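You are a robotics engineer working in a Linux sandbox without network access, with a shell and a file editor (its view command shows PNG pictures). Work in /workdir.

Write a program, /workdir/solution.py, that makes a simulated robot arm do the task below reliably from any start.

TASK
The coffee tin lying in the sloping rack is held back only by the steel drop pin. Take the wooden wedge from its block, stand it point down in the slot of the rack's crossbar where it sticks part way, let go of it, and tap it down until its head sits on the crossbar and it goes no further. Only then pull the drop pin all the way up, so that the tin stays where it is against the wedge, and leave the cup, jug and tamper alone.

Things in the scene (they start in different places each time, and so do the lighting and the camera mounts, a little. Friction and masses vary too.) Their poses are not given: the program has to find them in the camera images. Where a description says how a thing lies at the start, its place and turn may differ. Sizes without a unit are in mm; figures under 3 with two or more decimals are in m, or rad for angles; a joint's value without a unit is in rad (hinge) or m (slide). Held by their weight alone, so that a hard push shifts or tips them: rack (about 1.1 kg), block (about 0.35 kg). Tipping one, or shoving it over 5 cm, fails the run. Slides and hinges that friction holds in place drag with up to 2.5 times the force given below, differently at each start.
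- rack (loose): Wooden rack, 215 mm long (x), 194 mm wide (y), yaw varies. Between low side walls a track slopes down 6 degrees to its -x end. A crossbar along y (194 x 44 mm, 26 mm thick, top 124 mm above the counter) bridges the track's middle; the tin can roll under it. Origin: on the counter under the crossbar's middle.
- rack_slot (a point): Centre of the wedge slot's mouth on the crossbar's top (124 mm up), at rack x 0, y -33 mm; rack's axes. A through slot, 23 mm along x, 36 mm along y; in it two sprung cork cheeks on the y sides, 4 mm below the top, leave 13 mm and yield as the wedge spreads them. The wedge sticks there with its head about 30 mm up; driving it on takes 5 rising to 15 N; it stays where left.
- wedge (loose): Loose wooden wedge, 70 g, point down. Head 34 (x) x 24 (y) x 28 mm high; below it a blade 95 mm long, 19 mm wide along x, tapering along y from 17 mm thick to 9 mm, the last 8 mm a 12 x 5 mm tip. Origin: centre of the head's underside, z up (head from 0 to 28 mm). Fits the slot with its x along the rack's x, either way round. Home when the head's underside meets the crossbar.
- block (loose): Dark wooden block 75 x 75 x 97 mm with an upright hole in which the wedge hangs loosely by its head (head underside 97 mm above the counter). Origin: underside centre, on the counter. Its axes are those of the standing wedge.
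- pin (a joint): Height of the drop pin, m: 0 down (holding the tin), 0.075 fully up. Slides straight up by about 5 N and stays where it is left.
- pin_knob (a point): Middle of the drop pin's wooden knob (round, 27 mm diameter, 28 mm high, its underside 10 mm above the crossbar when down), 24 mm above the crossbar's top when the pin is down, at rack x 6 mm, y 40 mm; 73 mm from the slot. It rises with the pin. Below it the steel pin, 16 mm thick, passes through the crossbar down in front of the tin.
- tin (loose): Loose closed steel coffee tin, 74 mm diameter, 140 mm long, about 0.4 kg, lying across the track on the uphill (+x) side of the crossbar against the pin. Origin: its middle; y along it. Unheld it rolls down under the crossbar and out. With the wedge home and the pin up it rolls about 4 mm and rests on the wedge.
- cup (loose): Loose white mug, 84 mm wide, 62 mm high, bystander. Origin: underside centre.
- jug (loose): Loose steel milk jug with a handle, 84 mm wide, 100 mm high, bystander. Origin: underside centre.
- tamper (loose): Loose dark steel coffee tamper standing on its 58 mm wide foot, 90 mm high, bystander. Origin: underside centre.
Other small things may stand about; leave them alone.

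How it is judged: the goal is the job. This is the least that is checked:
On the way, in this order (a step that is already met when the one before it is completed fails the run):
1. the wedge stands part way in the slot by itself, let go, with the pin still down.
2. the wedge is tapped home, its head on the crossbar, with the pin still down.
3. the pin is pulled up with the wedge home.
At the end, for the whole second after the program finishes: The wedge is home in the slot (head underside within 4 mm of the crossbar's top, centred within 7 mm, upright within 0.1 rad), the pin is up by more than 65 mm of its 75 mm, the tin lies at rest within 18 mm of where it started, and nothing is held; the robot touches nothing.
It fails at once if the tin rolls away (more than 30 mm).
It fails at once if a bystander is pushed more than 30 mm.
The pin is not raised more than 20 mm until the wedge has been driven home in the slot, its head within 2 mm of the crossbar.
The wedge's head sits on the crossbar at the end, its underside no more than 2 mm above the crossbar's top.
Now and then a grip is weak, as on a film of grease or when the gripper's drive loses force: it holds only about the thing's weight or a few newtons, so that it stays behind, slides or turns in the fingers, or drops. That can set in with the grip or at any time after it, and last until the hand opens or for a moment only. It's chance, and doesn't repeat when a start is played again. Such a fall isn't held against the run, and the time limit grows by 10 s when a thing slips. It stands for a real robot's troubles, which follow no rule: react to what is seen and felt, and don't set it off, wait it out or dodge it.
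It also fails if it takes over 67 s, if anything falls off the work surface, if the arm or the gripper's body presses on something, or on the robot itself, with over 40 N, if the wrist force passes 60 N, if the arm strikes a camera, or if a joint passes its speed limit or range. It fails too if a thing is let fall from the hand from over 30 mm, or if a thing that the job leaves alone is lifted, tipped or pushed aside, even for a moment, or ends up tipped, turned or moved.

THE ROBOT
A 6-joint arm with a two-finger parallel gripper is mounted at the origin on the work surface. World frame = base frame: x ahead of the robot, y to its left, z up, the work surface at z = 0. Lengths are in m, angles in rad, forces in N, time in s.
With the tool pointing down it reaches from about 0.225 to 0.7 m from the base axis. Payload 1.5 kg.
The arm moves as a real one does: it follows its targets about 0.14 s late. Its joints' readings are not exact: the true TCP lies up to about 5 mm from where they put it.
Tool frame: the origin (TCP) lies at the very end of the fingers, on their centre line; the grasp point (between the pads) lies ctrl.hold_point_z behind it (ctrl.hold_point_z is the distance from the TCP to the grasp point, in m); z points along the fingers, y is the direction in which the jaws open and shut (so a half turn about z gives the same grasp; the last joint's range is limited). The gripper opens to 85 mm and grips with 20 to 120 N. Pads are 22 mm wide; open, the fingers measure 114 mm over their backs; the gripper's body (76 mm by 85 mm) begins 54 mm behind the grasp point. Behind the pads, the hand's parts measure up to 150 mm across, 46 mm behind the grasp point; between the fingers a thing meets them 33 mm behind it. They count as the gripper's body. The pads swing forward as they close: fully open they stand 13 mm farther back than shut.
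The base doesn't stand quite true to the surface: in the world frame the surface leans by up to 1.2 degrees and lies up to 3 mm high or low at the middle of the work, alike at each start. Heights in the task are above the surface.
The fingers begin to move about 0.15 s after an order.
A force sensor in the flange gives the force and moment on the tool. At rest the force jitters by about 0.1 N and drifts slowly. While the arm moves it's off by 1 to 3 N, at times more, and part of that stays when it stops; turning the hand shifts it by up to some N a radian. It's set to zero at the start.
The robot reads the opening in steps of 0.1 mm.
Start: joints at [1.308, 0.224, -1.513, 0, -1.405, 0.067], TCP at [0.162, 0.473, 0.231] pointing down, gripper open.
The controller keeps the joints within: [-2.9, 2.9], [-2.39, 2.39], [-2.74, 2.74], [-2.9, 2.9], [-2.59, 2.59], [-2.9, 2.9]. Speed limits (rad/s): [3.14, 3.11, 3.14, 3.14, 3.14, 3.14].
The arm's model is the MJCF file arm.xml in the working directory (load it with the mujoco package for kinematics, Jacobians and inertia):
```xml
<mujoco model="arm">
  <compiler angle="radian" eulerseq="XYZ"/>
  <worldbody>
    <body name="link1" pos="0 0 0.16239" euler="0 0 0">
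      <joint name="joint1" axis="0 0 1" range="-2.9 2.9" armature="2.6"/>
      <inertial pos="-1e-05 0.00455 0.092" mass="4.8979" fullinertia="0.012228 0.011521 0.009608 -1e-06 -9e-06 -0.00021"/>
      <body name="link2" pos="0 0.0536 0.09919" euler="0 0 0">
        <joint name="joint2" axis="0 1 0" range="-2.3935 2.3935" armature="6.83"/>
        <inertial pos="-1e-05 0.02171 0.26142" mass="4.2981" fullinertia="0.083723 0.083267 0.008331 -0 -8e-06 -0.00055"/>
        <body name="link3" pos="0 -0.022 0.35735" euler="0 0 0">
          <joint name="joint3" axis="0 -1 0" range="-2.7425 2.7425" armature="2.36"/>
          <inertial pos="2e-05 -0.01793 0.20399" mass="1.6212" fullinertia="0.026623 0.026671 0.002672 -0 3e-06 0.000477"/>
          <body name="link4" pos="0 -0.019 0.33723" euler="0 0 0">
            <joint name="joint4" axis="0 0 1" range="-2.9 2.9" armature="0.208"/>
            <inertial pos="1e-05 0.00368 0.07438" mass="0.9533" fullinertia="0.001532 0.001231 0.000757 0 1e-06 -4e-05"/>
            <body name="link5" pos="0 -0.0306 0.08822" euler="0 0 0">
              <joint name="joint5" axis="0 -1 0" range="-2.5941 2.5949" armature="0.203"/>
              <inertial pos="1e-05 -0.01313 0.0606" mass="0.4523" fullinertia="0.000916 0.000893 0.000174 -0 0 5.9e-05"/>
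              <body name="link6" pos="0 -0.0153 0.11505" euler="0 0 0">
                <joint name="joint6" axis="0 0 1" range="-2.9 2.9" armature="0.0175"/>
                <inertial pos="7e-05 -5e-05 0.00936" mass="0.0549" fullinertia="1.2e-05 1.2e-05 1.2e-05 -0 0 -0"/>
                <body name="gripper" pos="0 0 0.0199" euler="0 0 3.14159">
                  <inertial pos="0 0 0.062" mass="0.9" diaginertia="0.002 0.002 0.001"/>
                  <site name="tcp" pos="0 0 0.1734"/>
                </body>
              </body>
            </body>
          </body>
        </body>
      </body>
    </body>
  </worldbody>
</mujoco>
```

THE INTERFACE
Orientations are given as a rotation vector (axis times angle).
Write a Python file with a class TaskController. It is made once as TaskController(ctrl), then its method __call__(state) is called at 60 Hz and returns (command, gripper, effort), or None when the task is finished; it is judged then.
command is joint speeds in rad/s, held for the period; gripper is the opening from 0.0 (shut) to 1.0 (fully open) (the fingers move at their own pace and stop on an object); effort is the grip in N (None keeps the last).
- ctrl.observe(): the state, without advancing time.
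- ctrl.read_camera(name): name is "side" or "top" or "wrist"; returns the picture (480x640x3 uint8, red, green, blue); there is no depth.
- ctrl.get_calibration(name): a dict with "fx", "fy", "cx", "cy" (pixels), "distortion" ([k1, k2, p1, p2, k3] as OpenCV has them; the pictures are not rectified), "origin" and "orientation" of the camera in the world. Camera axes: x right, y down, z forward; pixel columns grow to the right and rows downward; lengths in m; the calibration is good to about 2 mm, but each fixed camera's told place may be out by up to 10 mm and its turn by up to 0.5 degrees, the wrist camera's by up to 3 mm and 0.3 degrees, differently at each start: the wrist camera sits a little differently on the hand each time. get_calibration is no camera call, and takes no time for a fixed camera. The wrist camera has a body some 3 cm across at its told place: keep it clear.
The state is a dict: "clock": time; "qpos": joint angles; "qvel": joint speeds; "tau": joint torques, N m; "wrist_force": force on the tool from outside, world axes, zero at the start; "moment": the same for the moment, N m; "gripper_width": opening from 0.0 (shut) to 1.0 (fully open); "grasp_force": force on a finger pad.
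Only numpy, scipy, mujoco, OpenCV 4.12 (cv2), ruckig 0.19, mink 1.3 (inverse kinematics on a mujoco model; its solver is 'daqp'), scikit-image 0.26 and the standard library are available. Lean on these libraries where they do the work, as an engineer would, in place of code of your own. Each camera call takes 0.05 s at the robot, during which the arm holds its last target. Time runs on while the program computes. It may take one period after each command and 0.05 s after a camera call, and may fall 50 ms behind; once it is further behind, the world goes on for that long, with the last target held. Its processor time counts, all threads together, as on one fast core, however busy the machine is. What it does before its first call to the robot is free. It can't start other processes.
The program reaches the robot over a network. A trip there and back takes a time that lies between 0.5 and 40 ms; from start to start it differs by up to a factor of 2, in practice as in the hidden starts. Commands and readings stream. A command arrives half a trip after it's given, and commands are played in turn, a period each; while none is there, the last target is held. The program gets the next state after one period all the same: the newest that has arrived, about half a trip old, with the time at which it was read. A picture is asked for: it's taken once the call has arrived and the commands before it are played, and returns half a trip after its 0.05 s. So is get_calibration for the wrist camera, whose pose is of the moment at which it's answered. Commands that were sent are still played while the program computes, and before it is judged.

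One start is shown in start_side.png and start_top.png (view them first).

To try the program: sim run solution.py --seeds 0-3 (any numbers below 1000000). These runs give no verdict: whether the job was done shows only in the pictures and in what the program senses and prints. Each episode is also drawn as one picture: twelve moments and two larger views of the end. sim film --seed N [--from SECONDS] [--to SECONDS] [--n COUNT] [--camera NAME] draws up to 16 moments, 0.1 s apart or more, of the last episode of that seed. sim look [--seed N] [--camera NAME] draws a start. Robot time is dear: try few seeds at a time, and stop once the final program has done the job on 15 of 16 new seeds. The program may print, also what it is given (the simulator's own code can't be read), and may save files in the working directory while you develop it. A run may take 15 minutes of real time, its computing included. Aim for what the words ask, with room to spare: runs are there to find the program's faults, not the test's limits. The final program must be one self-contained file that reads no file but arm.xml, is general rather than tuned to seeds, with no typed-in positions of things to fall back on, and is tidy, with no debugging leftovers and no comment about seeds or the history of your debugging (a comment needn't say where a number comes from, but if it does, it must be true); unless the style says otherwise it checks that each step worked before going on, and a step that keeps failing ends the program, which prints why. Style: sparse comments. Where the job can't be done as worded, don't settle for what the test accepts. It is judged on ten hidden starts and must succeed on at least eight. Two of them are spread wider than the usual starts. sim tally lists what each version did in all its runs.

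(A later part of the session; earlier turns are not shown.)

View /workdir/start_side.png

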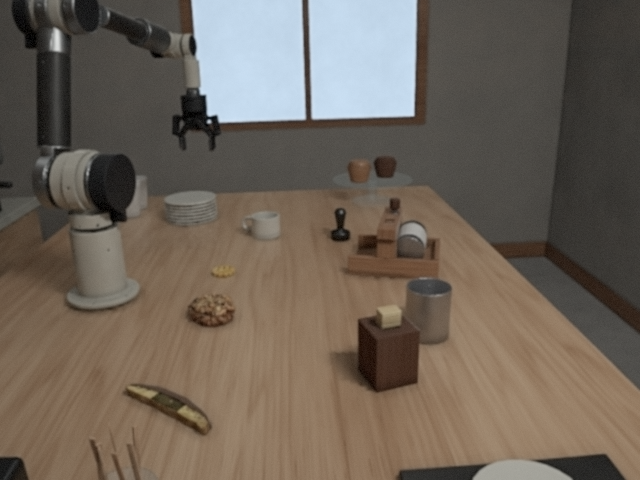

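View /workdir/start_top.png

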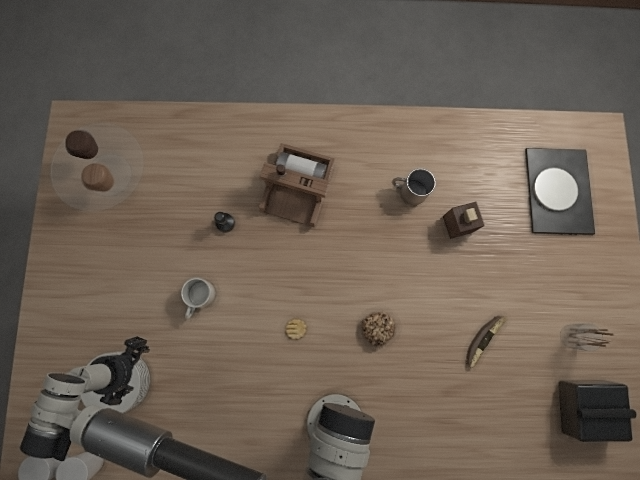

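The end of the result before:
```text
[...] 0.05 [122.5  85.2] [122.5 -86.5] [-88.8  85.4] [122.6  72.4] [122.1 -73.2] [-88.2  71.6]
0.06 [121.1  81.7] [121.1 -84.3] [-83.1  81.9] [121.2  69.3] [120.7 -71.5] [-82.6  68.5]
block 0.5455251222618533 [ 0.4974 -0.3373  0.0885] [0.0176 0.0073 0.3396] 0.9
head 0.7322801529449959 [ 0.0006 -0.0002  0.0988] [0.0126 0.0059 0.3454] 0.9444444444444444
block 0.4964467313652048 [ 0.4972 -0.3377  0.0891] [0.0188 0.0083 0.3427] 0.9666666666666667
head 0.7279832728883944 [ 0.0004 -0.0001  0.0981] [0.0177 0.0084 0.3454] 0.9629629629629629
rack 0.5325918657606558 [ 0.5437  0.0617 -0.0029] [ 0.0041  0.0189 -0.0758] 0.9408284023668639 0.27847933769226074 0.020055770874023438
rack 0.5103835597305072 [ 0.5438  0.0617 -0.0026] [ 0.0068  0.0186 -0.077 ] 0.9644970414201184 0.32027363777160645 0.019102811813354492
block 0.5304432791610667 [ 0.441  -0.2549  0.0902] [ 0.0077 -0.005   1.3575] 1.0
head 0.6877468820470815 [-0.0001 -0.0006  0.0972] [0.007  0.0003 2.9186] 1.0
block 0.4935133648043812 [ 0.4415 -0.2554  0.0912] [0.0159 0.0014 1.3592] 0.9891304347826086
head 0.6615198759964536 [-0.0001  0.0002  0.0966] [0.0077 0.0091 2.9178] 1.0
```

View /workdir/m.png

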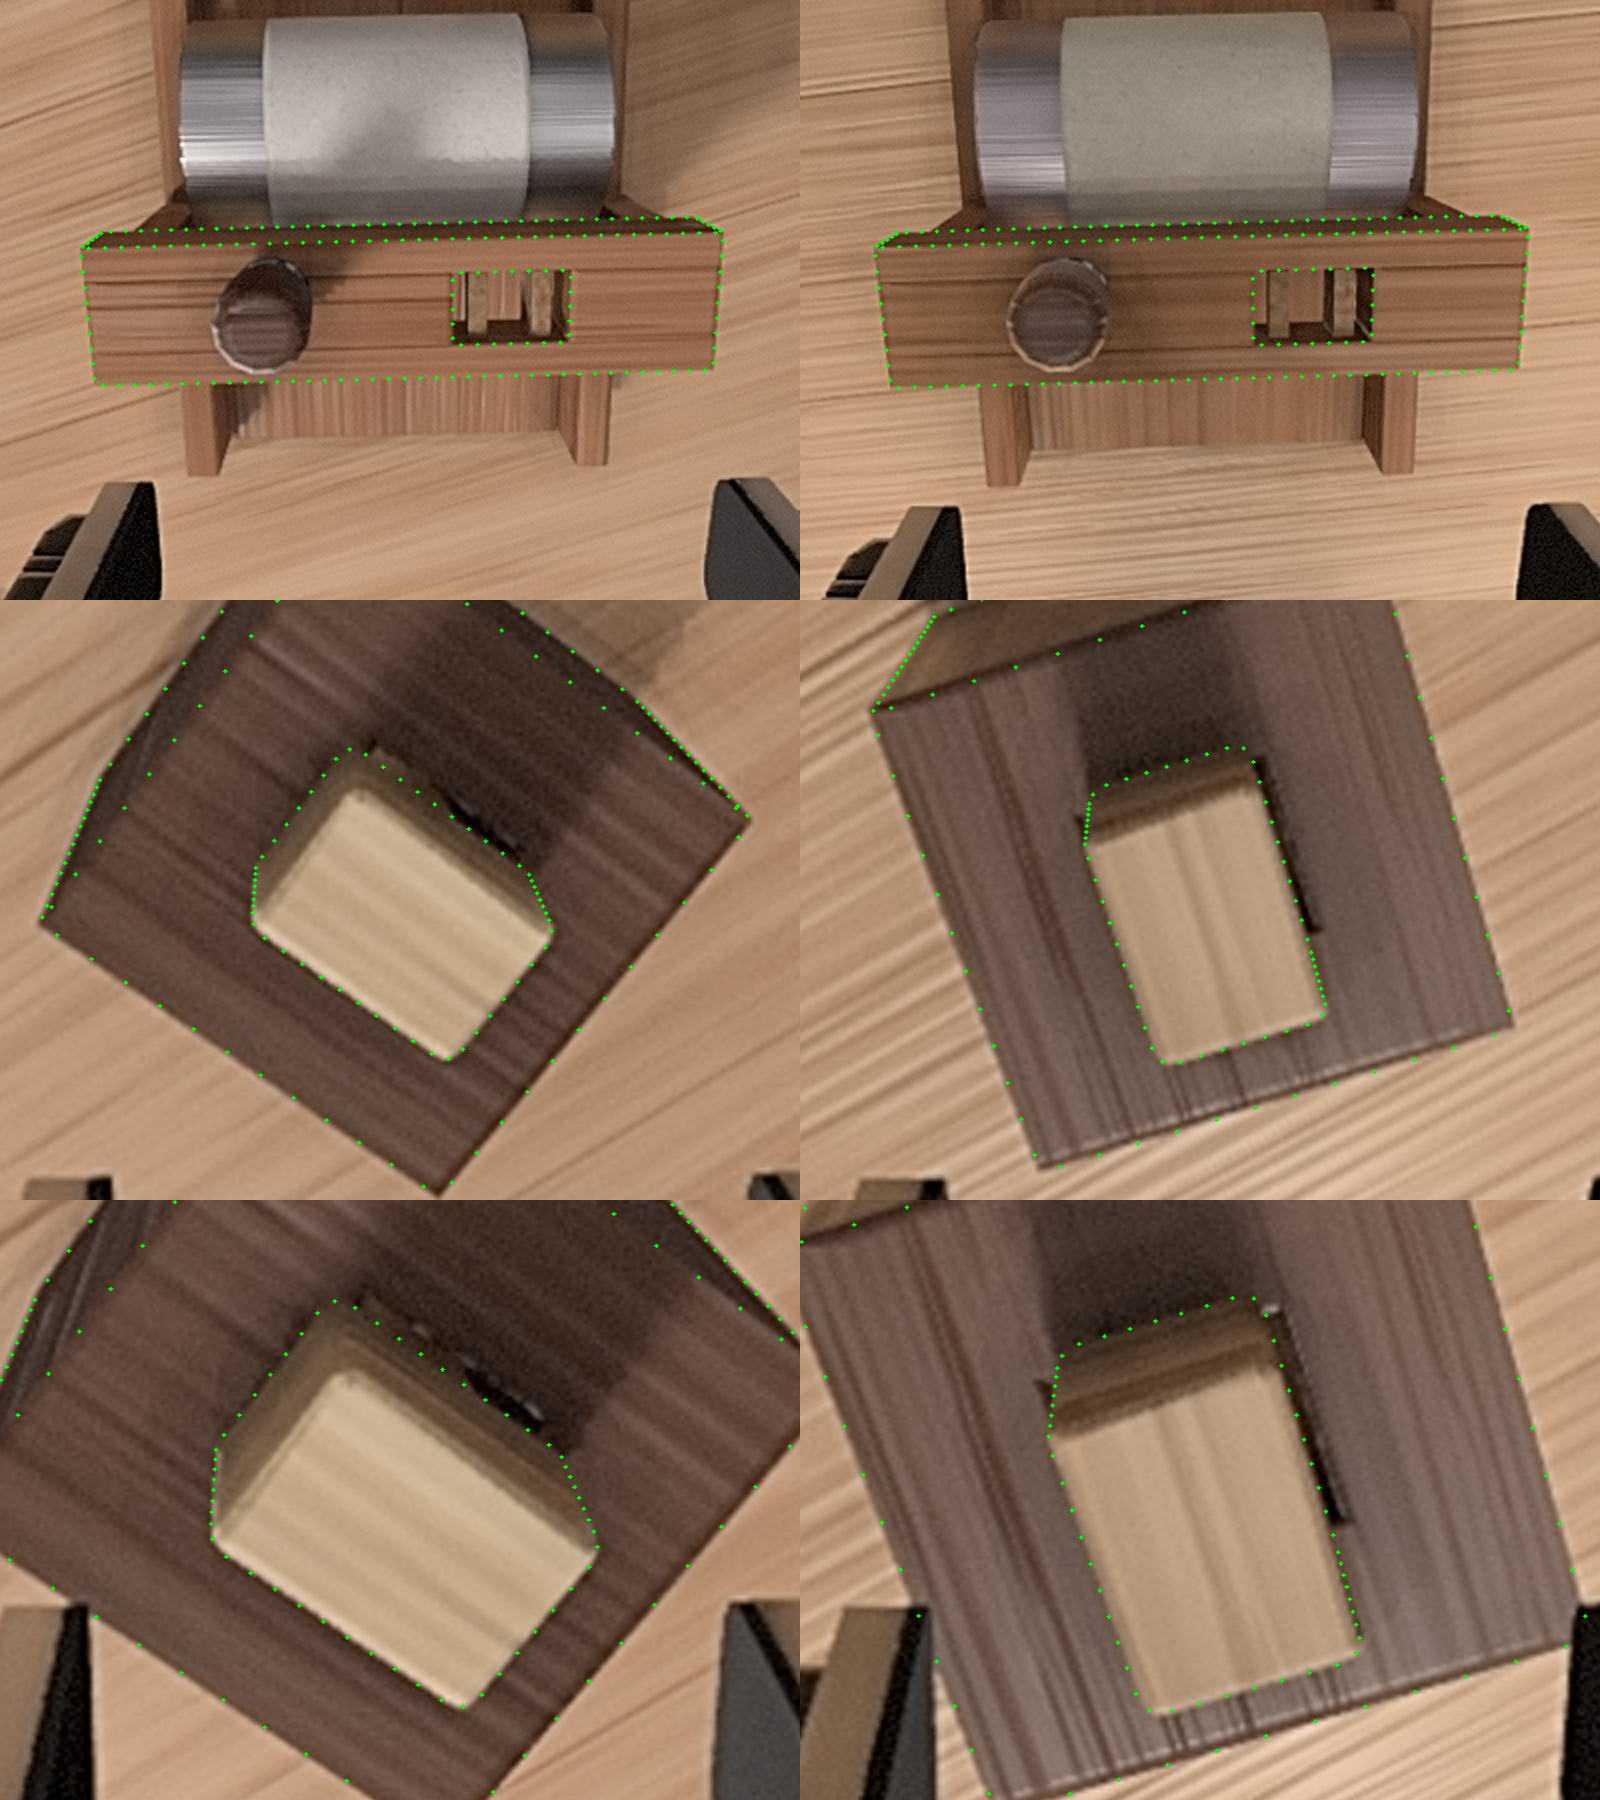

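```bash
cd /workdir; cat > solution.py <<'E'
"""Stand the wedge in the rack's slot, tap it home, then pull the drop pin."""
from itertools import product

import cv2
import mink
import mujoco
import numpy as np
import ruckig
from scipy.spatial import ConvexHull
from scipy.spatial.transform import Rotation

cv2.setNumThreads(1)

DT = 1 / 60
X, Y, UP = np.eye(3)
FULL_OPENING = 0.085
GRIP_FORCE = 70.0
MAX_JOINT_SPEED = 2.2

BAR_TOP = 0.124
BLOCK_TOP = 0.097
HEAD_HEIGHT = 0.028
BLADE_LENGTH = 0.095
STICK_HEIGHT = 0.030
PIN_TRAVEL = 0.075
SLOT = np.array([0.0, -0.033, BAR_TOP])
KNOB_FOOT = np.array([0.006, 0.040, BAR_TOP + 0.010])


class Failure(Exception):
    pass


# Geometry

def rot(vector):
    return cv2.Rodrigues(np.array(vector, float))[0]


def rotvec(matrix):
    return Rotation.from_matrix(matrix).as_rotvec()


class Pose:
    def __init__(self, p=(0, 0, 0), R=np.eye(3)):
        self.p, self.R = np.array(p, float), np.array(R, float)

    def __call__(self, points):
        return np.asarray(points, float) @ self.R.T + self.p

    def __matmul__(self, other):
        return Pose(self(other.p), self.R @ other.R)

    def inv(self):
        return Pose(-self.p @ self.R, self.R.T)

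    def moved(self, shift):
        return Pose(self.p + shift, self.R)

    def turned(self, yaw):
        return Pose(self.p, rot(yaw * UP) @ self.R)


def hand_at(frame, point):
    """The tool pointing down the frame's z, jaws along its y, camera on the side away from the base."""
    p = frame(point)
    sign = 1.0 if frame.R[:2, 0] @ p[:2] > 0 else -1.0
    return Pose(p, frame.R * (sign, -sign, -1.0))


def box(x, y, z):
    return np.array(list(product(x, y, z)), float)


def chamfered(x, y, z, cut):
    cx, cy, cz = ((low + cut, high - cut) for low, high in (x, y, z))
    return np.vstack([box(x, cy, cz), box(cx, y, cz), box(cx, cy, z)])


def lathe(*rings):
    angles = np.linspace(0, 2 * np.pi, 20, endpoint=False)
    return np.array([(r * np.cos(a), r * np.sin(a), z) for r, z in rings for a in angles])


class Shape:
    """A union of convex solids (corners in mm) with sample points along the edges.

    polarity is +1 if the surroundings look redder than the thing, -1 if less red, 0 if either.
    """

    def __init__(self, solids, spacing=5, polarity=0, creases=True, lines=()):
        self.polarity, self.creases, self.planes = polarity, creases, []
        edges = [(np.array(a), np.array(b), UP, UP) for a, b in lines]
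        for corners in solids:
            hull = ConvexHull(corners)
            self.planes.append(np.unique(hull.equations.round(6), axis=0) / (1, 1, 1, 1000))
            for i, k in np.argwhere(hull.neighbors > np.arange(hull.nsimplex)[:, None]):
                left, right = hull.equations[[i, hull.neighbors[i, k]], :3]
                if left @ right < 0.9999:
                    edges.append((*corners[np.delete(hull.simplices[i], k)], left, right))
        rows = []
        for a, b, left, right in edges:
            length = np.linalg.norm(b - a)
            count = round(length / spacing)
            rows += [((a + (b - a) * (i + 0.5) / count) / 1000, (b - a) / length, left, right) for i in range(count)]
        self.points, self.along, self.left, self.right = np.array(rows).transpose(1, 0, 2)

    def hides(self, points, eye, margin):
        hidden = np.zeros(len(points), bool)
        for planes in self.planes:
            height = points @ planes[:, :3].T + planes[:, 3] - margin
            climb = (eye - points) @ planes[:, :3].T + 1e-12
            crossing = -height / climb
            hidden |= np.where(climb < 0, crossing, 0).max(1) < np.where(climb > 0, crossing, 1).min(1)
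        return hidden

    def visible(self, view, pose, blockers):
        eye = pose.inv()(view.pose.p)
        sight = eye - self.points
        outline = (sight * self.left).sum(1) * (sight * self.right).sum(1) < 0
        keep = (outline | self.creases) & ~self.hides(self.points, eye, -1e-5)
        world = pose(self.points)
        for shape, at in (*view.blockers, *blockers):
            keep &= ~shape.hides(at.inv()(world), at.inv()(view.pose.p), 0.0015)
        keep &= (abs(view.project(world) - (320, 240)) < (312, 232)).all(1)
        outward = (self.left + self.right) * outline[:, None]
        return self.points[keep], self.along[keep], outward[keep]


RACK = Shape([box((-22, 22), (-97, 97), (98, 124)),
              box((-92, 123), (74, 87), (0, 45)), box((-92, 123), (-87, -74), (0, 45))],
             lines=[((x, -51, 124), (x, -15, 124)) for x in (-11.5, 11.5)]
             + [((-11.5, y, 124), (11.5, y, 124)) for y in (-51, -15)])
TRACK_AND_TIN = Shape([box((-92, 123), (-74, 74), (0, 20)), box((-22, 22), (-90, 90), (0, 94)),
                       lathe((37, -72), (37, 72))[:, [0, 2, 1]] + (51, 0, 57))])
BLOCK = Shape([box((-37.5, 37.5), (-37.5, 37.5), (0, 97))], spacing=6, polarity=-1)
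HEAD_CORNERS = chamfered((-17, 17), (-12, 12), (0, 28), 1.5)
HEAD = Shape([HEAD_CORNERS], spacing=3, polarity=1, creases=False)
WEDGE = Shape([HEAD_CORNERS,
               np.vstack([box((-9.5, 9.5), (-8.5, 8.5), [1]), box((-9.5, 9.5), (-4.5, 4.5), [-87])]),
               box((-6, 6), (-2.5, 2.5), (-95, -86))], spacing=2.5, polarity=1, creases=False)
KNOB = Shape([lathe((13.5, 0), (13.5, 25), (10.5, 28))], spacing=3, creases=False)
FINGER = Shape([box((-11, 11), (0, 8), (-38, 0)), box((-14, 14), (2, 17), (-40, -12)),
                box((-20, 20), (0, 50), (-90, -38))])


# Vision

class View:
    def __init__(self, image, calibration, blockers=()):
        self.image, self.blockers = image, blockers
        self.pose = Pose(calibration["origin"], rot(calibration["orientation"]))
        self.focal = np.array([calibration["fx"], calibration["fy"]])
        self.centre = np.array([calibration["cx"], calibration["cy"]])
        self.distortion = calibration["distortion"]
        r, g, b = cv2.split(cv2.log(cv2.GaussianBlur(image.astype(np.float32), (0, 0), 0.8) + 4))
        # Brightness, redness and warmth; the last two are log ratios, which shadows hardly change.
        self.colour = cv2.merge([0.3 * r + 0.6 * g + 0.1 * b, r - 2 * g + b, r - b])

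    def project(self, points):
        local = (points - self.pose.p) @ self.pose.R
        flat = local[..., :2] / np.maximum(local[..., 2:], 0.01)
        r2 = np.minimum(flat[..., :1] ** 2 + flat[..., 1:] ** 2, 2.0)
        k1, k2, _, _, k3 = self.distortion
        return flat * (1 + r2 * (k1 + r2 * (k2 + r2 * k3))) * self.focal + self.centre

    def sample(self, pixels):
        return cv2.remap(self.colour, pixels.astype(np.float32), None, cv2.INTER_LINEAR,
                         borderMode=cv2.BORDER_REPLICATE)

    def plan(self, height):
        return self.sample(self.project(COUNTER + height * UP))


CELL = 0.004
COUNTER = np.stack(np.meshgrid(np.arange(0.05, 0.85, CELL), np.arange(-0.65, 0.65, CELL), [0.0],
                               indexing="ij"), -1)[:, :, 0]


def stencil(radius, yaw=0.0):
    n = int(radius / CELL)
    x, y = np.mgrid[-n:n + 1, -n:n + 1] * CELL
    return x * np.cos(yaw) + y * np.sin(yaw), y * np.cos(yaw) - x * np.sin(yaw)


def mean_under(image, mask):
    return cv2.filter2D(image, -1, (mask / mask.sum()).astype(np.float32))


def peak(score, yaw=0.0):
    return score.max(), Pose(COUNTER.reshape(-1, 3)[score.argmax()]).turned(yaw)


def best(scored):
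    return max(scored, key=lambda item: item[0])


def spot_rack(view):
    """A reddish rectangle with the grey tin in its uphill half."""
    _, red, warm = cv2.split(view.plan(0.07))
    grey = np.clip(1.6 - 2 * warm / np.median(warm), 0, 1)
    red = np.clip((red - np.median(red)) / 0.05, 0, 1) * (1 - grey)
    found = []
    for yaw in np.radians(np.arange(-180, 180, 6)):
        x, y = stencil(0.18, yaw)
        body = (abs(x - 0.007) < 0.107) & (abs(y) < 0.088)
        rim = (abs(x - 0.007) < 0.13) & (abs(y) < 0.115) & ~body
        tin = (abs(x - 0.064) < 0.024) & (abs(y) < 0.07)
        contrast = mean_under(red, body & ~tin) - mean_under(red, rim)
        found.append(peak(np.maximum(contrast, 0) * mean_under(grey, tin), yaw))
    return best(found)[1]


def spot_block(view):
    """The wedge's pale head inside a dark reddish ring."""
    r = np.hypot(*stencil(0.04))
    top = view.plan(BLOCK_TOP)
    counter = np.median(top, (0, 1))
    ring = mean_under(top, (r > 0.024) & (r < 0.036))
    head = mean_under(view.plan(BLOCK_TOP + HEAD_HEIGHT), r < 0.01)
    cues = [(head - ring)[..., 0], (counter - ring)[..., 0],
            5 * (ring - head)[..., 1], 5 * (ring - counter)[..., 1], head[..., 2] / counter[2]]
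    pose = peak(np.prod(np.clip(cues, 0, 0.7), 0))[1]
    return pose.turned(np.arctan2(pose.p[1], pose.p[0]))


def span(reach, step):
    return np.arange(-reach, reach + step / 2, step)


def square(reach, step):
    return np.array(list(product(span(reach, step), span(reach, step), [0.0])))


def edge_pixels(view, pose, points, along, outward):
    pixel = view.project(pose(points))
    tangent = view.project(pose(points + 0.001 * along)) - pixel
    tangent /= np.linalg.norm(tangent, axis=1, keepdims=True) + 1e-12
    normal = tangent[:, ::-1] * (1, -1)
    side = np.sign(((view.project(pose(points + 0.001 * outward)) - pixel) * normal).sum(1))
    return pixel, tangent, normal, side


def edge_strength(step, polarity):
    red = np.where(polarity == 0, step[..., 1], np.maximum(step[..., 1] * polarity, 0))
    return np.sqrt(step[..., 0] ** 2 + (6 * red) ** 2 + (1.5 * step[..., 2]) ** 2)


def search(view, shape, guesses, shifts, blockers=()):
    """The guess and shift that lay the shape's edges on the strongest colour steps."""
    found = [(0.0, guesses[0])]
    for guess in guesses:
        points, along, outward = shape.visible(view, guess, blockers)
        if len(points) >= 8:
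            _, _, normal, side = edge_pixels(view, guess, points, along, outward)
            pixel = view.project(guess(points) + shifts[:, None])
            step = view.sample(pixel + 3 * normal) - view.sample(pixel - 3 * normal)
            strength = edge_strength(step, side * shape.polarity)
            score = (strength / (strength + 0.4)).mean(1)
            found.append((score.max(), guess.moved(shifts[score.argmax()])))
    return best(found)[1]


def nearest_edges(view, pixel, tangent, normal, polarity, window):
    offsets = span(10, 0.5)
    across = pixel[:, None] + offsets[:, None] * normal[:, None]
    profile = np.mean([view.sample(across + s * tangent[:, None]) for s in span(3, 1.5)], 0)
    strength = edge_strength(profile[:, 4:] - profile[:, :-4], polarity[:, None])
    crests = strength[:, 1:-1] * (strength[:, 1:-1] >= np.maximum(strength[:, 2:], strength[:, :-2]))
    pick = (crests * np.exp(-0.5 * (offsets[3:-3] / window) ** 2)).argmax(1)
    a, b, c = (strength[np.arange(len(pick)), pick + i] for i in range(3))
    return offsets[3:-3][pick] + np.clip(0.25 * (c - a) / (2 * b - a - c + 1e-9), -0.25, 0.25), b


def refine(view, shape, pose, spread, blockers=()):
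    """Robust edge fit. spread is the prior's width along and about the shape's axes.

    Returns the pose and the share of edge points that found an edge.
    """
    prior, stiffness = pose, np.diag(1 / np.square(spread))
    for window in (4, 3, 2.5, 2, 1.5, 1.5):
        points, along, outward = shape.visible(view, pose, blockers)
        if len(points) < 8:
            return pose, 0.0
        pixel, tangent, normal, side = edge_pixels(view, pose, points, along, outward)
        miss, strength = nearest_edges(view, pixel, tangent, normal, side * shape.polarity, window)
        nudged = [pose @ Pose(d[:3], rot(d[3:])) for d in 1e-4 * np.eye(6)]
        slope = np.stack([((view.project(n(points)) - pixel) * normal).sum(1) for n in nudged], 1) / 1e-4
        back = pose.inv() @ prior
        pull, step = stiffness @ np.r_[back.p, rotvec(back.R)], np.zeros(6)
        for _ in range(4):
            weight = 0.3 * strength / (strength + 0.15) / (1 + (2 * (miss - slope @ step) / window) ** 2)
            step = np.linalg.solve(slope.T * weight @ slope + stiffness, slope.T @ (weight * miss) + pull)
        pose = pose @ Pose(step[:3], rot(step[3:]))
    return pose, np.mean((abs(miss - slope @ step) < 1.5) & (strength > 0.06))


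# Robot

class Arm:
    def __init__(self):
        self.model = mujoco.MjModel.from_xml_path("arm.xml")
        self.data = mujoco.MjData(self.model)
        self.config = mink.Configuration(self.model)
        self.task = mink.FrameTask("tcp", "site", 1.0, 0.3)
        self.limits = [mink.ConfigurationLimit(self.model, min_distance_from_limits=0.05)]

    def forward(self, q):
        self.data.qpos[:] = q
        mujoco.mj_kinematics(self.model, self.data)
        return Pose(self.data.site_xpos[0], self.data.site_xmat[0].reshape(3, 3))

    def inverse(self, pose, q, steps=2):
        self.config.update(q)
        self.task.set_target(mink.SE3.from_rotation_and_translation(mink.SO3.from_matrix(pose.R), pose.p))
        for _ in range(steps):
            change = mink.solve_ik(self.config, [self.task], 1.0, "daqp", 1e-4, limits=self.limits)
            self.config.integrate_inplace(change, 1.0)
        return self.config.q


class Robot:
    """Motion and sensing. Motions are generators that yield once per control period."""

    def __init__(self, ctrl):
        self.ctrl, self.arm = ctrl, Arm()
        self.state = ctrl.observe()
        self.q = np.array(self.state["qpos"])
        self.target = self.arm.forward(self.q)
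        self.opening = FULL_OPENING
        self.forces, self.bias = [np.zeros(3)], np.zeros(3)

    def sense(self, state):
        self.state = state
        self.forces = self.forces[-5:] + [np.array(state["wrist_force"])]

    def command(self):
        speed = (self.arm.inverse(self.target, self.q) - self.q) / DT
        speed /= max(1.0, abs(speed).max() / MAX_JOINT_SPEED)
        self.q = self.q + speed * DT
        return speed, self.opening / FULL_OPENING, GRIP_FORCE

    @property
    def tool(self):
        return self.arm.forward(self.state["qpos"])

    @property
    def width(self):
        return self.state["gripper_width"] * FULL_OPENING

    @property
    def force(self):
        return np.mean(self.forces[-2:], 0) - self.bias

    def tare(self):
        self.bias = np.mean(self.forces, 0)

    def look(self, camera="wrist"):
        jaw = Pose([0, self.width / 2, -0.013 * (self.width / FULL_OPENING) ** 2])
        fingers = [(FINGER, self.tool @ Pose().turned(yaw) @ jaw) for yaw in (0, np.pi)]
        return View(self.ctrl.read_camera(camera), self.ctrl.get_calibration(camera), fingers)

    def wait(self, seconds, until=lambda: False):
        for _ in range(round(seconds / DT)):
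            yield
            if until():
                return True
        return False

    def settle(self):
        yield from self.wait(0.25)
        yield from self.wait(0.4, lambda: abs(self.state["qvel"]).max() < 0.005)

    def move(self, goal, speed=0.4, accel=1.0, until=lambda: False):
        """Move the tool in a straight line; True if until() cut it short."""
        start = self.target
        turn = rotvec(goal.R @ start.R.T)
        length = max(np.linalg.norm(goal.p - start.p), 0.25 * np.linalg.norm(turn), 1e-5)
        request, path = ruckig.InputParameter(1), ruckig.Trajectory(1)
        request.current_position, request.target_position = [0.0], [length]
        request.max_velocity, request.max_acceleration, request.max_jerk = [speed], [accel], [10 * accel]
        ruckig.Ruckig(1).calculate(request, path)
        for t in np.arange(DT, path.duration + DT, DT):
            share = path.at_time(min(t, path.duration))[0][0] / length
            self.target = Pose(start.p + share * (goal.p - start.p), rot(share * turn) @ start.R)
            yield
            if until():
                return True
        return False

    def go(self, goal, speed=0.4, accel=1.0):
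        yield from self.move(goal, speed, accel)
        yield from self.settle()

    def press(self, goal, speed, limit):
        """Move down until the force reaches the limit. Returns the tool's pose then, or None."""
        def touched():
            return self.force[2] > limit

        if (yield from self.move(goal, speed, until=touched)) or (yield from self.wait(0.2, touched)):
            # The target runs ahead of the arm: take it back.
            self.target = self.target.moved((self.tool.p - self.target.p) * UP)
            return self.tool
        return None

    def set_jaws(self, opening):
        self.opening = opening
        yield from self.wait(0.25)
        for _ in range(20):
            before = self.width
            yield from self.wait(0.08)
            if abs(self.width - before) < 0.0003:
                break


# The job

class TaskController(Robot):
    def __init__(self, ctrl):
        super().__init__(ctrl)
        self.script = self.run()

    def __call__(self, state):
        self.sense(state)
        try:
            next(self.script)
        except StopIteration:
            return None
        except Failure as failure:
            print(f"Stopped: {failure}")
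            return None
        return self.command()

    def run(self):
        top = self.look("top")
        self.rack, block = spot_rack(top), spot_block(top)
        yield from self.go(hand_at(self.rack, 0.24 * UP), 0.5)
        view = self.look()
        self.rack = search(view, RACK, [self.rack.turned(a) for a in span(0.12, 0.03)], square(0.03, 0.0025), [(TRACK_AND_TIN, self.rack)])
        self.track_rack(view)
        yield from self.go(hand_at(block, 0.21 * UP))
        view = self.look()
        block = search(view, BLOCK, [block.turned(a) for a in span(0.77, 0.07)], square(0.03, 0.0025))
        block, q = refine(view, BLOCK, block, [0.02, 0.02, 0.01, 0.02, 0.02, 0.1])
        seat = block @ Pose(BLOCK_TOP * UP)
        wedge = search(view, HEAD, [seat, seat @ Pose().turned(np.pi / 2)], square(0.005, 0.001))
        yield from self.pick(wedge)
        yield from self.insert()
        yield from self.tap_home()
        yield from self.pull_pin()

    def track_rack(self, view, blockers=()):
        blockers = [(TRACK_AND_TIN, self.rack), *blockers]
        guess = search(view, RACK, [self.rack], square(0.004, 0.001), blockers)
        self.rack, quality = refine(view, RACK, guess, [0.02, 0.02, 0.01, 0.02, 0.02, 0.1], blockers)

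    def pick(self, wedge):
        self.opening = 0.05
        yield from self.go(hand_at(wedge, 0.055 * UP))
        wedge, q = refine(self.look(), HEAD, wedge, [0.005, 0.005, 0.001, 0.003, 0.003, 0.1])
        grasp = hand_at(wedge, 0.005 * UP)
        self.tare()
        yield from self.press(grasp, 0.08, 10)
        yield from self.set_jaws(0)
        self.held = Pose(0.005 * UP, np.diag([1, -1, -1]))
        self.see_held(self.look())
        yield from self.go(hand_at(wedge, 0.115 * UP), 0.2)
        self.see_held(self.look())

    def see_held(self, view):
        tool = self.tool
        guess = search(view, WEDGE, [tool @ self.held], square(0.004, 0.001))
        wedge, q = refine(view, WEDGE, guess, [0.004, 0.004, 0.001, 0.01, 0.02, 0.01])
        self.held = tool.inv() @ wedge
        print('held', self.held.p * 1000, rotvec(self.held.R * (1, -1, -1)), self.held(-.095*UP)*1000, self.width)
        return wedge

    def in_slot(self, height):
        return self.rack @ Pose(SLOT + height * UP) @ self.held.inv()

    def insert(self):
        yield from self.move(self.target.moved(0.05 * UP))
        yield from self.move(self.in_slot(0.14))
        yield from self.go(self.in_slot(0.107))
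        view = self.look()
        wedge = self.see_held(view)
        self.track_rack(view, [(WEDGE, wedge)])
        yield from self.go(self.in_slot(0.1))
        self.tare()
        hit = yield from self.press(self.in_slot(0.075), 0.03, 5)
        hit = hit or (yield from self.press(self.in_slot(STICK_HEIGHT), 0.04, 6))
        yield from self.settle()
        print('inserted', hit is not None, (self.rack.inv() @ self.tool @ self.held).p - SLOT, self.force)
        self.look()
        yield from self.set_jaws(0.045)
        yield from self.go(hand_at(self.rack, SLOT + 0.09 * UP))
        view = self.look()
        self.opening = 0
        self.track_rack(view)
        wedge, q = refine(view, HEAD, search(view, HEAD, [self.rack @ Pose(SLOT + 0.03 * UP)], square(0.005, 0.001)), [0.005, 0.005, 0.01, 0.02, 0.02, 0.1])
        print('stands', (self.rack.inv() @ wedge).p - SLOT)
        yield from self.set_jaws(0)

    def tap_home(self):
        def above(h):
            return hand_at(self.rack, SLOT + (HEAD_HEIGHT + h) * UP)
        level = 0.032
        yield from self.go(above(level + 0.01))
        for _ in range(14):
            self.tare()
            level -= np.clip(level - 0.003, 0.001, 0.008)
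            hit = yield from self.press(above(level), 0.06, 30)
            print('tap', round(level, 4), hit is not None, (self.rack.inv() @ self.tool).p[2] - BAR_TOP - HEAD_HEIGHT, self.force)
            yield from self.go(above(level + 0.007))
            if hit:
                break
        self.tare()
        a = yield from self.press(above(-0.006), 0.01, 3)
        yield from self.move(above(0.012))
        yield from self.move(hand_at(self.rack, [0, -0.075, BAR_TOP + 0.04]))
        yield from self.go(hand_at(self.rack, [0, -0.075, BAR_TOP + 0.007]))
        self.tare()
        b = yield from self.press(hand_at(self.rack, [0, -0.075, BAR_TOP - 0.006]), 0.01, 3)
        print('touch', self.rack.inv()(a.p), self.rack.inv()(b.p))
        yield from self.move(hand_at(self.rack, [0, -0.075, BAR_TOP + 0.06]))

    def pull_pin(self):
        self.opening = 0.048
        yield from self.go(hand_at(self.rack, KNOB_FOOT + 0.07 * UP))
        self.track_rack(self.look())
        self.tare()
        yield from self.press(hand_at(self.rack, KNOB_FOOT + 0.0 * UP), 0.1, 10)
        yield from self.set_jaws(0)
        print('knob', self.width, self.force)
        yield from self.go(hand_at(self.rack, KNOB_FOOT + 0.072 * UP), 0.05)
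        yield from self.go(hand_at(self.rack, KNOB_FOOT + 0.0765 * UP), 0.006)
        yield from self.set_jaws(0.06)
        yield from self.go(hand_at(self.rack, KNOB_FOOT + 0.135 * UP))
        self.track_rack(self.look())
E
cat > hook.py <<'E'

import pickle as _pk
np.set_printoptions(precision=4,suppress=True,linewidth=160)
_TC=TaskController;_refine=refine;_L={'log':[],'pics':[],'fits':[]}
def refine(view,shape,pose,spread,blockers=()):
    p,q=_refine(view,shape,pose,spread,blockers)
    name=[k for k,v in globals().items() if v is shape][0]
    _L['fits'].append((view.idx,name,p.p,p.R,q,view.project(p(shape.visible(view,p,blockers)[0]))))
    return p,q
class TaskController(_TC):
    def look(s,camera='wrist'):
        v=super().look(camera);v.idx=len(_L['pics'])
        _L['pics'].append((camera,v.image,dict(origin=v.pose.p,orientation=rotvec(v.pose.R),fx=v.focal[0],fy=v.focal[1],cx=v.centre[0],cy=v.centre[1],distortion=v.distortion),dict(s.state)));return v
    def __call__(s,st):
        try: r=super().__call__(st)
        except Exception:
            import traceback;print(traceback.format_exc());r=None
        g=s.script;names=[]
        while g is not None and g.gi_frame is not None: names.append(g.gi_code.co_name);g=g.gi_yieldfrom
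        _L['log'].append((dict(st),s.target.p,s.tool.p,s.bias,'/'.join(names[1:])))
        if r is None or st['clock']>76:
            _pk.dump(_L,open(f'd/run_{TAG}.pk','wb'));return None
        return r
E
cat > go.sh <<'E'
#!/bin/bash
# usage: go.sh seed... ; runs the logged program
for s in "$@"; do ( (cat solution.py; echo "TAG=$s"; cat hook.py $EXTRA) > dev_$s.py; sim run dev_$s.py --seeds $s > d/out_$s.txt 2>&1; rm dev_$s.py ); cat d/out_$s.txt; done
E
chmod +x go.sh
cat > show.py <<'E'
import pickle,sys,cv2,numpy as np
from scipy.spatial.transform import Rotation as Ro
np.set_printoptions(precision=4,suppress=True,linewidth=160)
L=pickle.load(open(f'd/run_{sys.argv[1]}.pk','rb'));T=[]
sel=[int(a) for a in sys.argv[2:]] or range(1,len(L['pics']))
for i in sel:
    c,im,k,st=L['pics'][i];im=im[...,::-1].copy()
    for f in L['fits']:
        if f[0]==i:
            print(i,round(st['clock'],1),f[1],f[2],Ro.from_matrix(f[3]).as_rotvec(),round(f[4],2))
            for p in f[5]: im[int(p[1]+.5),int(p[0]+.5)]=(0,255,0)
    if c=='wrist': im=im[20:420,100:580]
    else: im=cv2.resize(im,(480,400))
    im=im.copy();cv2.putText(im,f"{i} {st['clock']:.1f}",(5,20),0,.7,(255,255,0),2);T.append(im)
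while len(T)%4:T.append(T[0]*0)
cv2.imwrite('m.png',np.vstack([np.hstack(T[i:i+4]) for i in range(0,len(T),4)]))
E
cat > plot.py <<'E'
import pickle,sys,cv2,numpy as np
L=pickle.load(open(f'd/run_{sys.argv[1]}.pk','rb'))['log']
t=np.array([l[0]['clock'] for l in L]);a,b=(map(float,sys.argv[2:4]) if len(sys.argv)>2 else (0,t[-1]));L=[l for l in L if a<=l[0]['clock']<=b];t=t[(t>=a)&(t<=b)]
P=[('F xyz=rgb',[l[0]['wrist_force']-l[3] for l in L]),('z target, tool',[[l[1][2]*1e3,l[2][2]*1e3] for l in L]),('width, grasp',[[l[0]['gripper_width']*85,l[0]['grasp_force']] for l in L])]
O=[]
for n,d in P:
    d=np.array(d);im=np.full((320,1600,3),255,np.uint8);lo,hi=d.min()-.1,d.max()+.1
    X=lambda t:60+(t-a)/(b-a)*1530;Yf=lambda v:300-(v-lo)/(hi-lo)*285
    for v in np.linspace(lo,hi,7): cv2.line(im,(60,int(Yf(v))),(1600,int(Yf(v))),(220,)*3);cv2.putText(im,f'{v:.1f}',(0,int(Yf(v))+4),0,.45,0)
    for v in np.arange(np.ceil(a),b,1 if b-a>5 else .25): cv2.line(im,(int(X(v)),0),(int(X(v)),300),(220,)*3);cv2.putText(im,f'{v:g}',(int(X(v))-8,315),0,.45,0)
    for j in range(d.shape[1]): cv2.polylines(im,[np.c_[X(t),Yf(d[:,j])].astype(np.int32)],False,[(0,0,255),(0,160,0),(255,0,0)][j],1,cv2.LINE_AA)
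    cv2.putText(im,n,(70,30),0,.6,0);O.append(im)
cv2.imwrite('p.png',np.vstack(O))
E
./go.sh 0; python show.py 0; python plot.py 0
```

View /workdir/m.png

View /workdir/p.png

```text
seed 0: stopped at 0.00 s: the program stopped with an error, or used up its computing time (0.0 s)
  peaks (forces smoothed over 0.04 s; joint_speed as a share of its limit): {'wrist_N': 0.0, 'joint_speed': 0.0}
  printed:
    Traceback (most recent call last):
      File "/workdir/dev_0.py", line 135
        lathe((37, -72), (37, 72))[:, [0, 2, 1]] + (51, 0, 57))])
                                                              ^
    SyntaxError: closing parenthesis ')' does not match opening parenthesis '[' on line 134
1 run
Traceback (most recent call last):
  File "/workdir/show.py", line 4, in <module>
    L=pickle.load(open(f'd/run_{sys.argv[1]}.pk','rb'));T=[]
                  ~~~~^^^^^^^^^^^^^^^^^^^^^^^^^^^^^^^^
FileNotFoundError: [Errno 2] No such file or directory: 'd/run_0.pk'
Traceback (most recent call last):
  File "/workdir/plot.py", line 2, in <module>
    L=pickle.load(open(f'd/run_{sys.argv[1]}.pk','rb'))['log']
                  ~~~~^^^^^^^^^^^^^^^^^^^^^^^^^^^^^^^^
FileNotFoundError: [Errno 2] No such file or directory: 'd/run_0.pk'
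```

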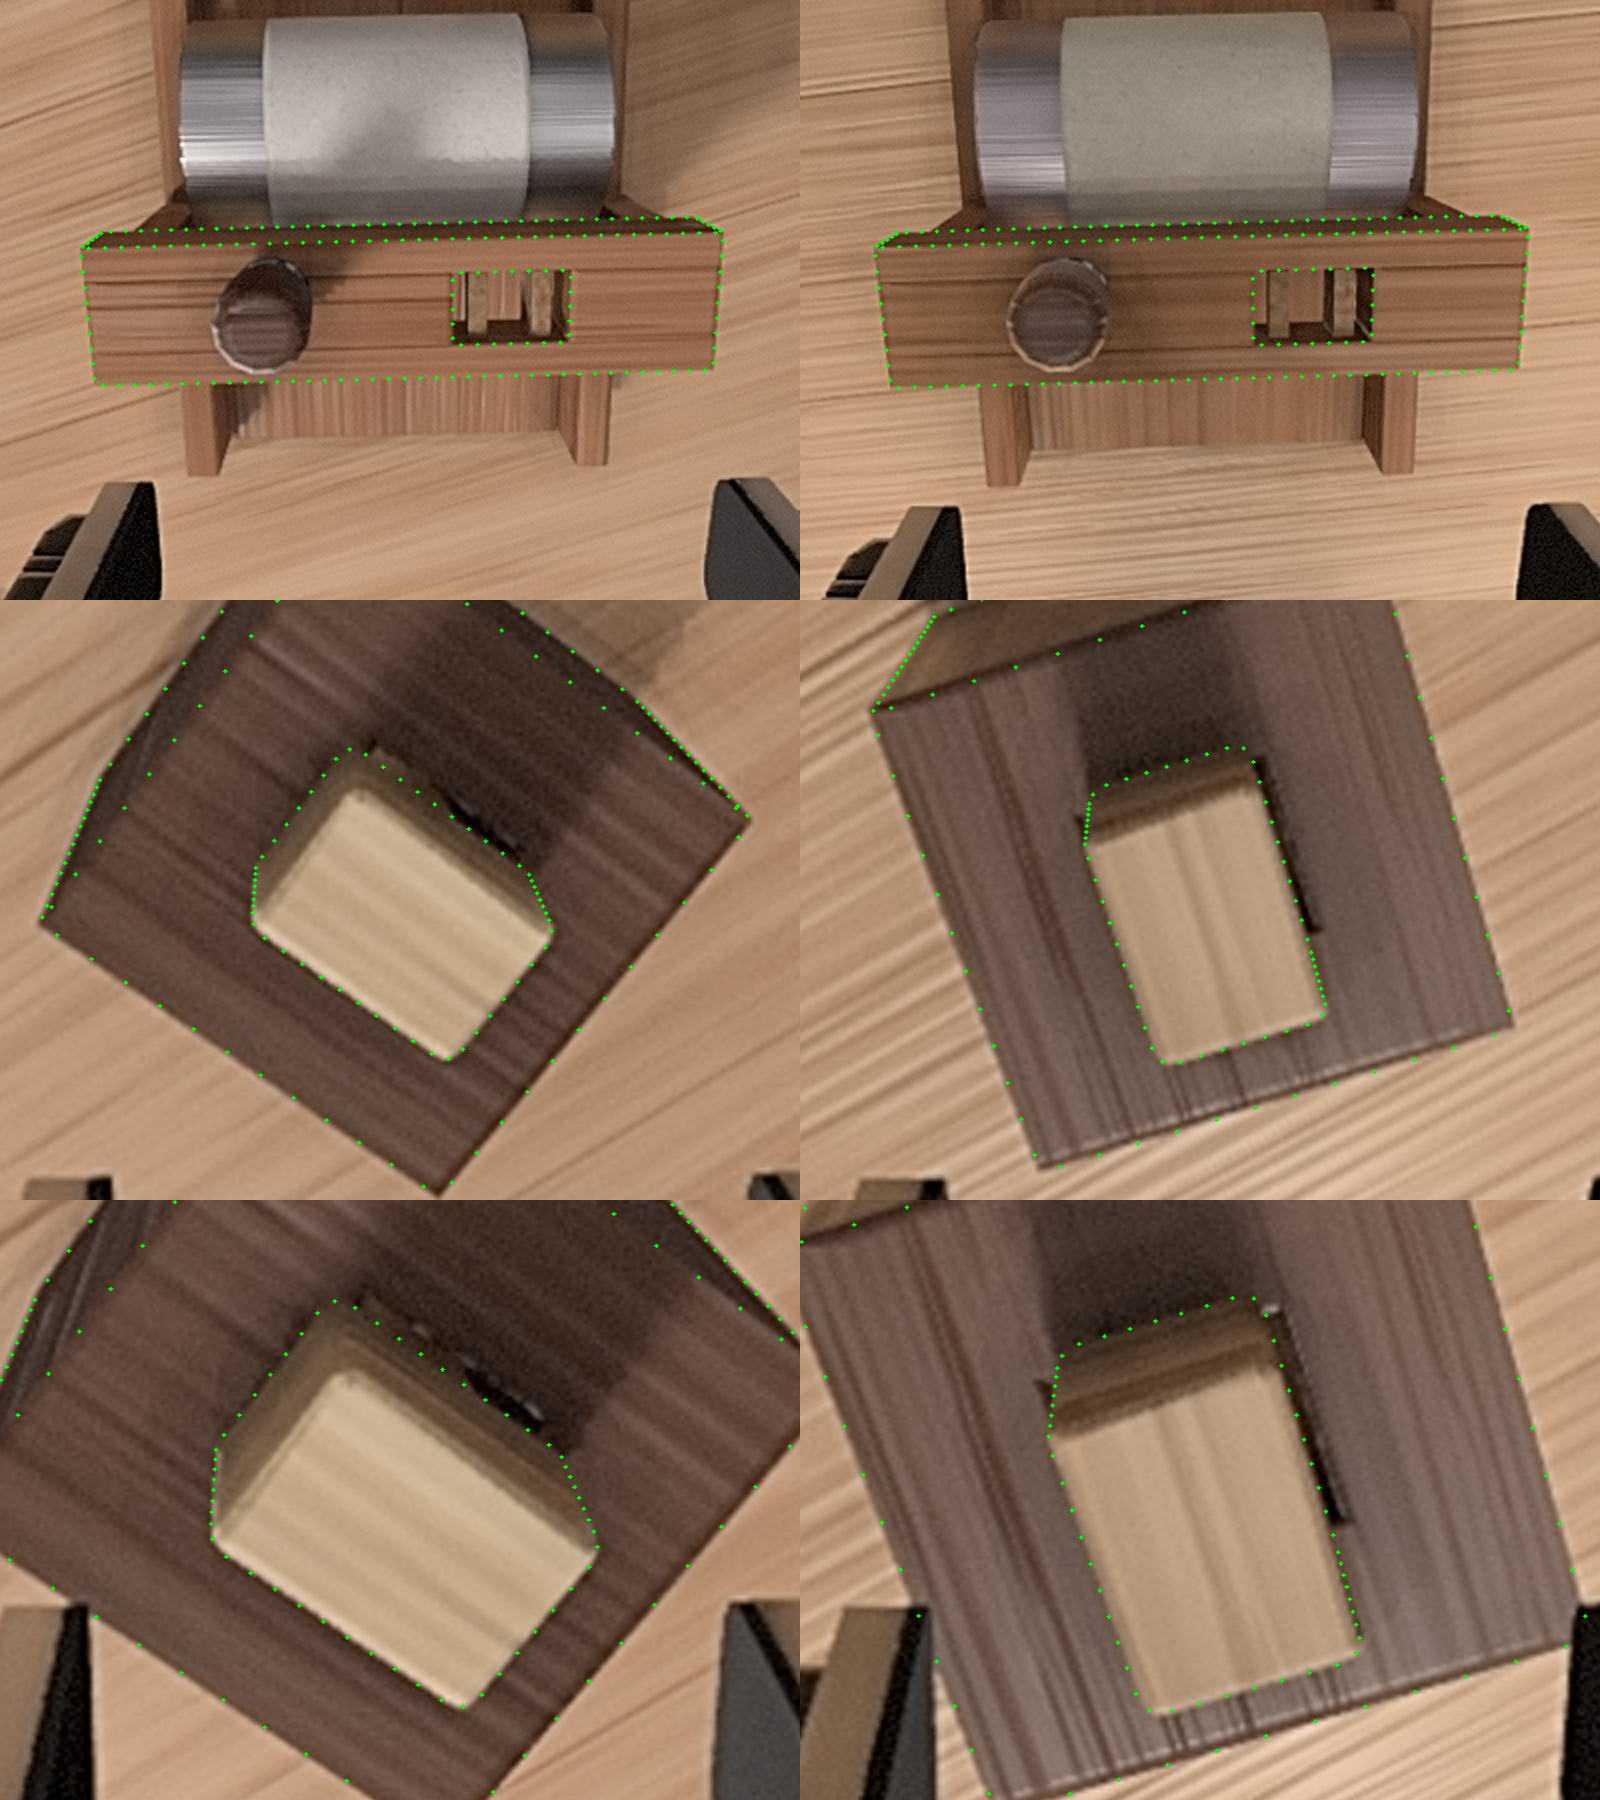

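```text
The path /workdir/p.png does not exist. Please provide a valid path.
```

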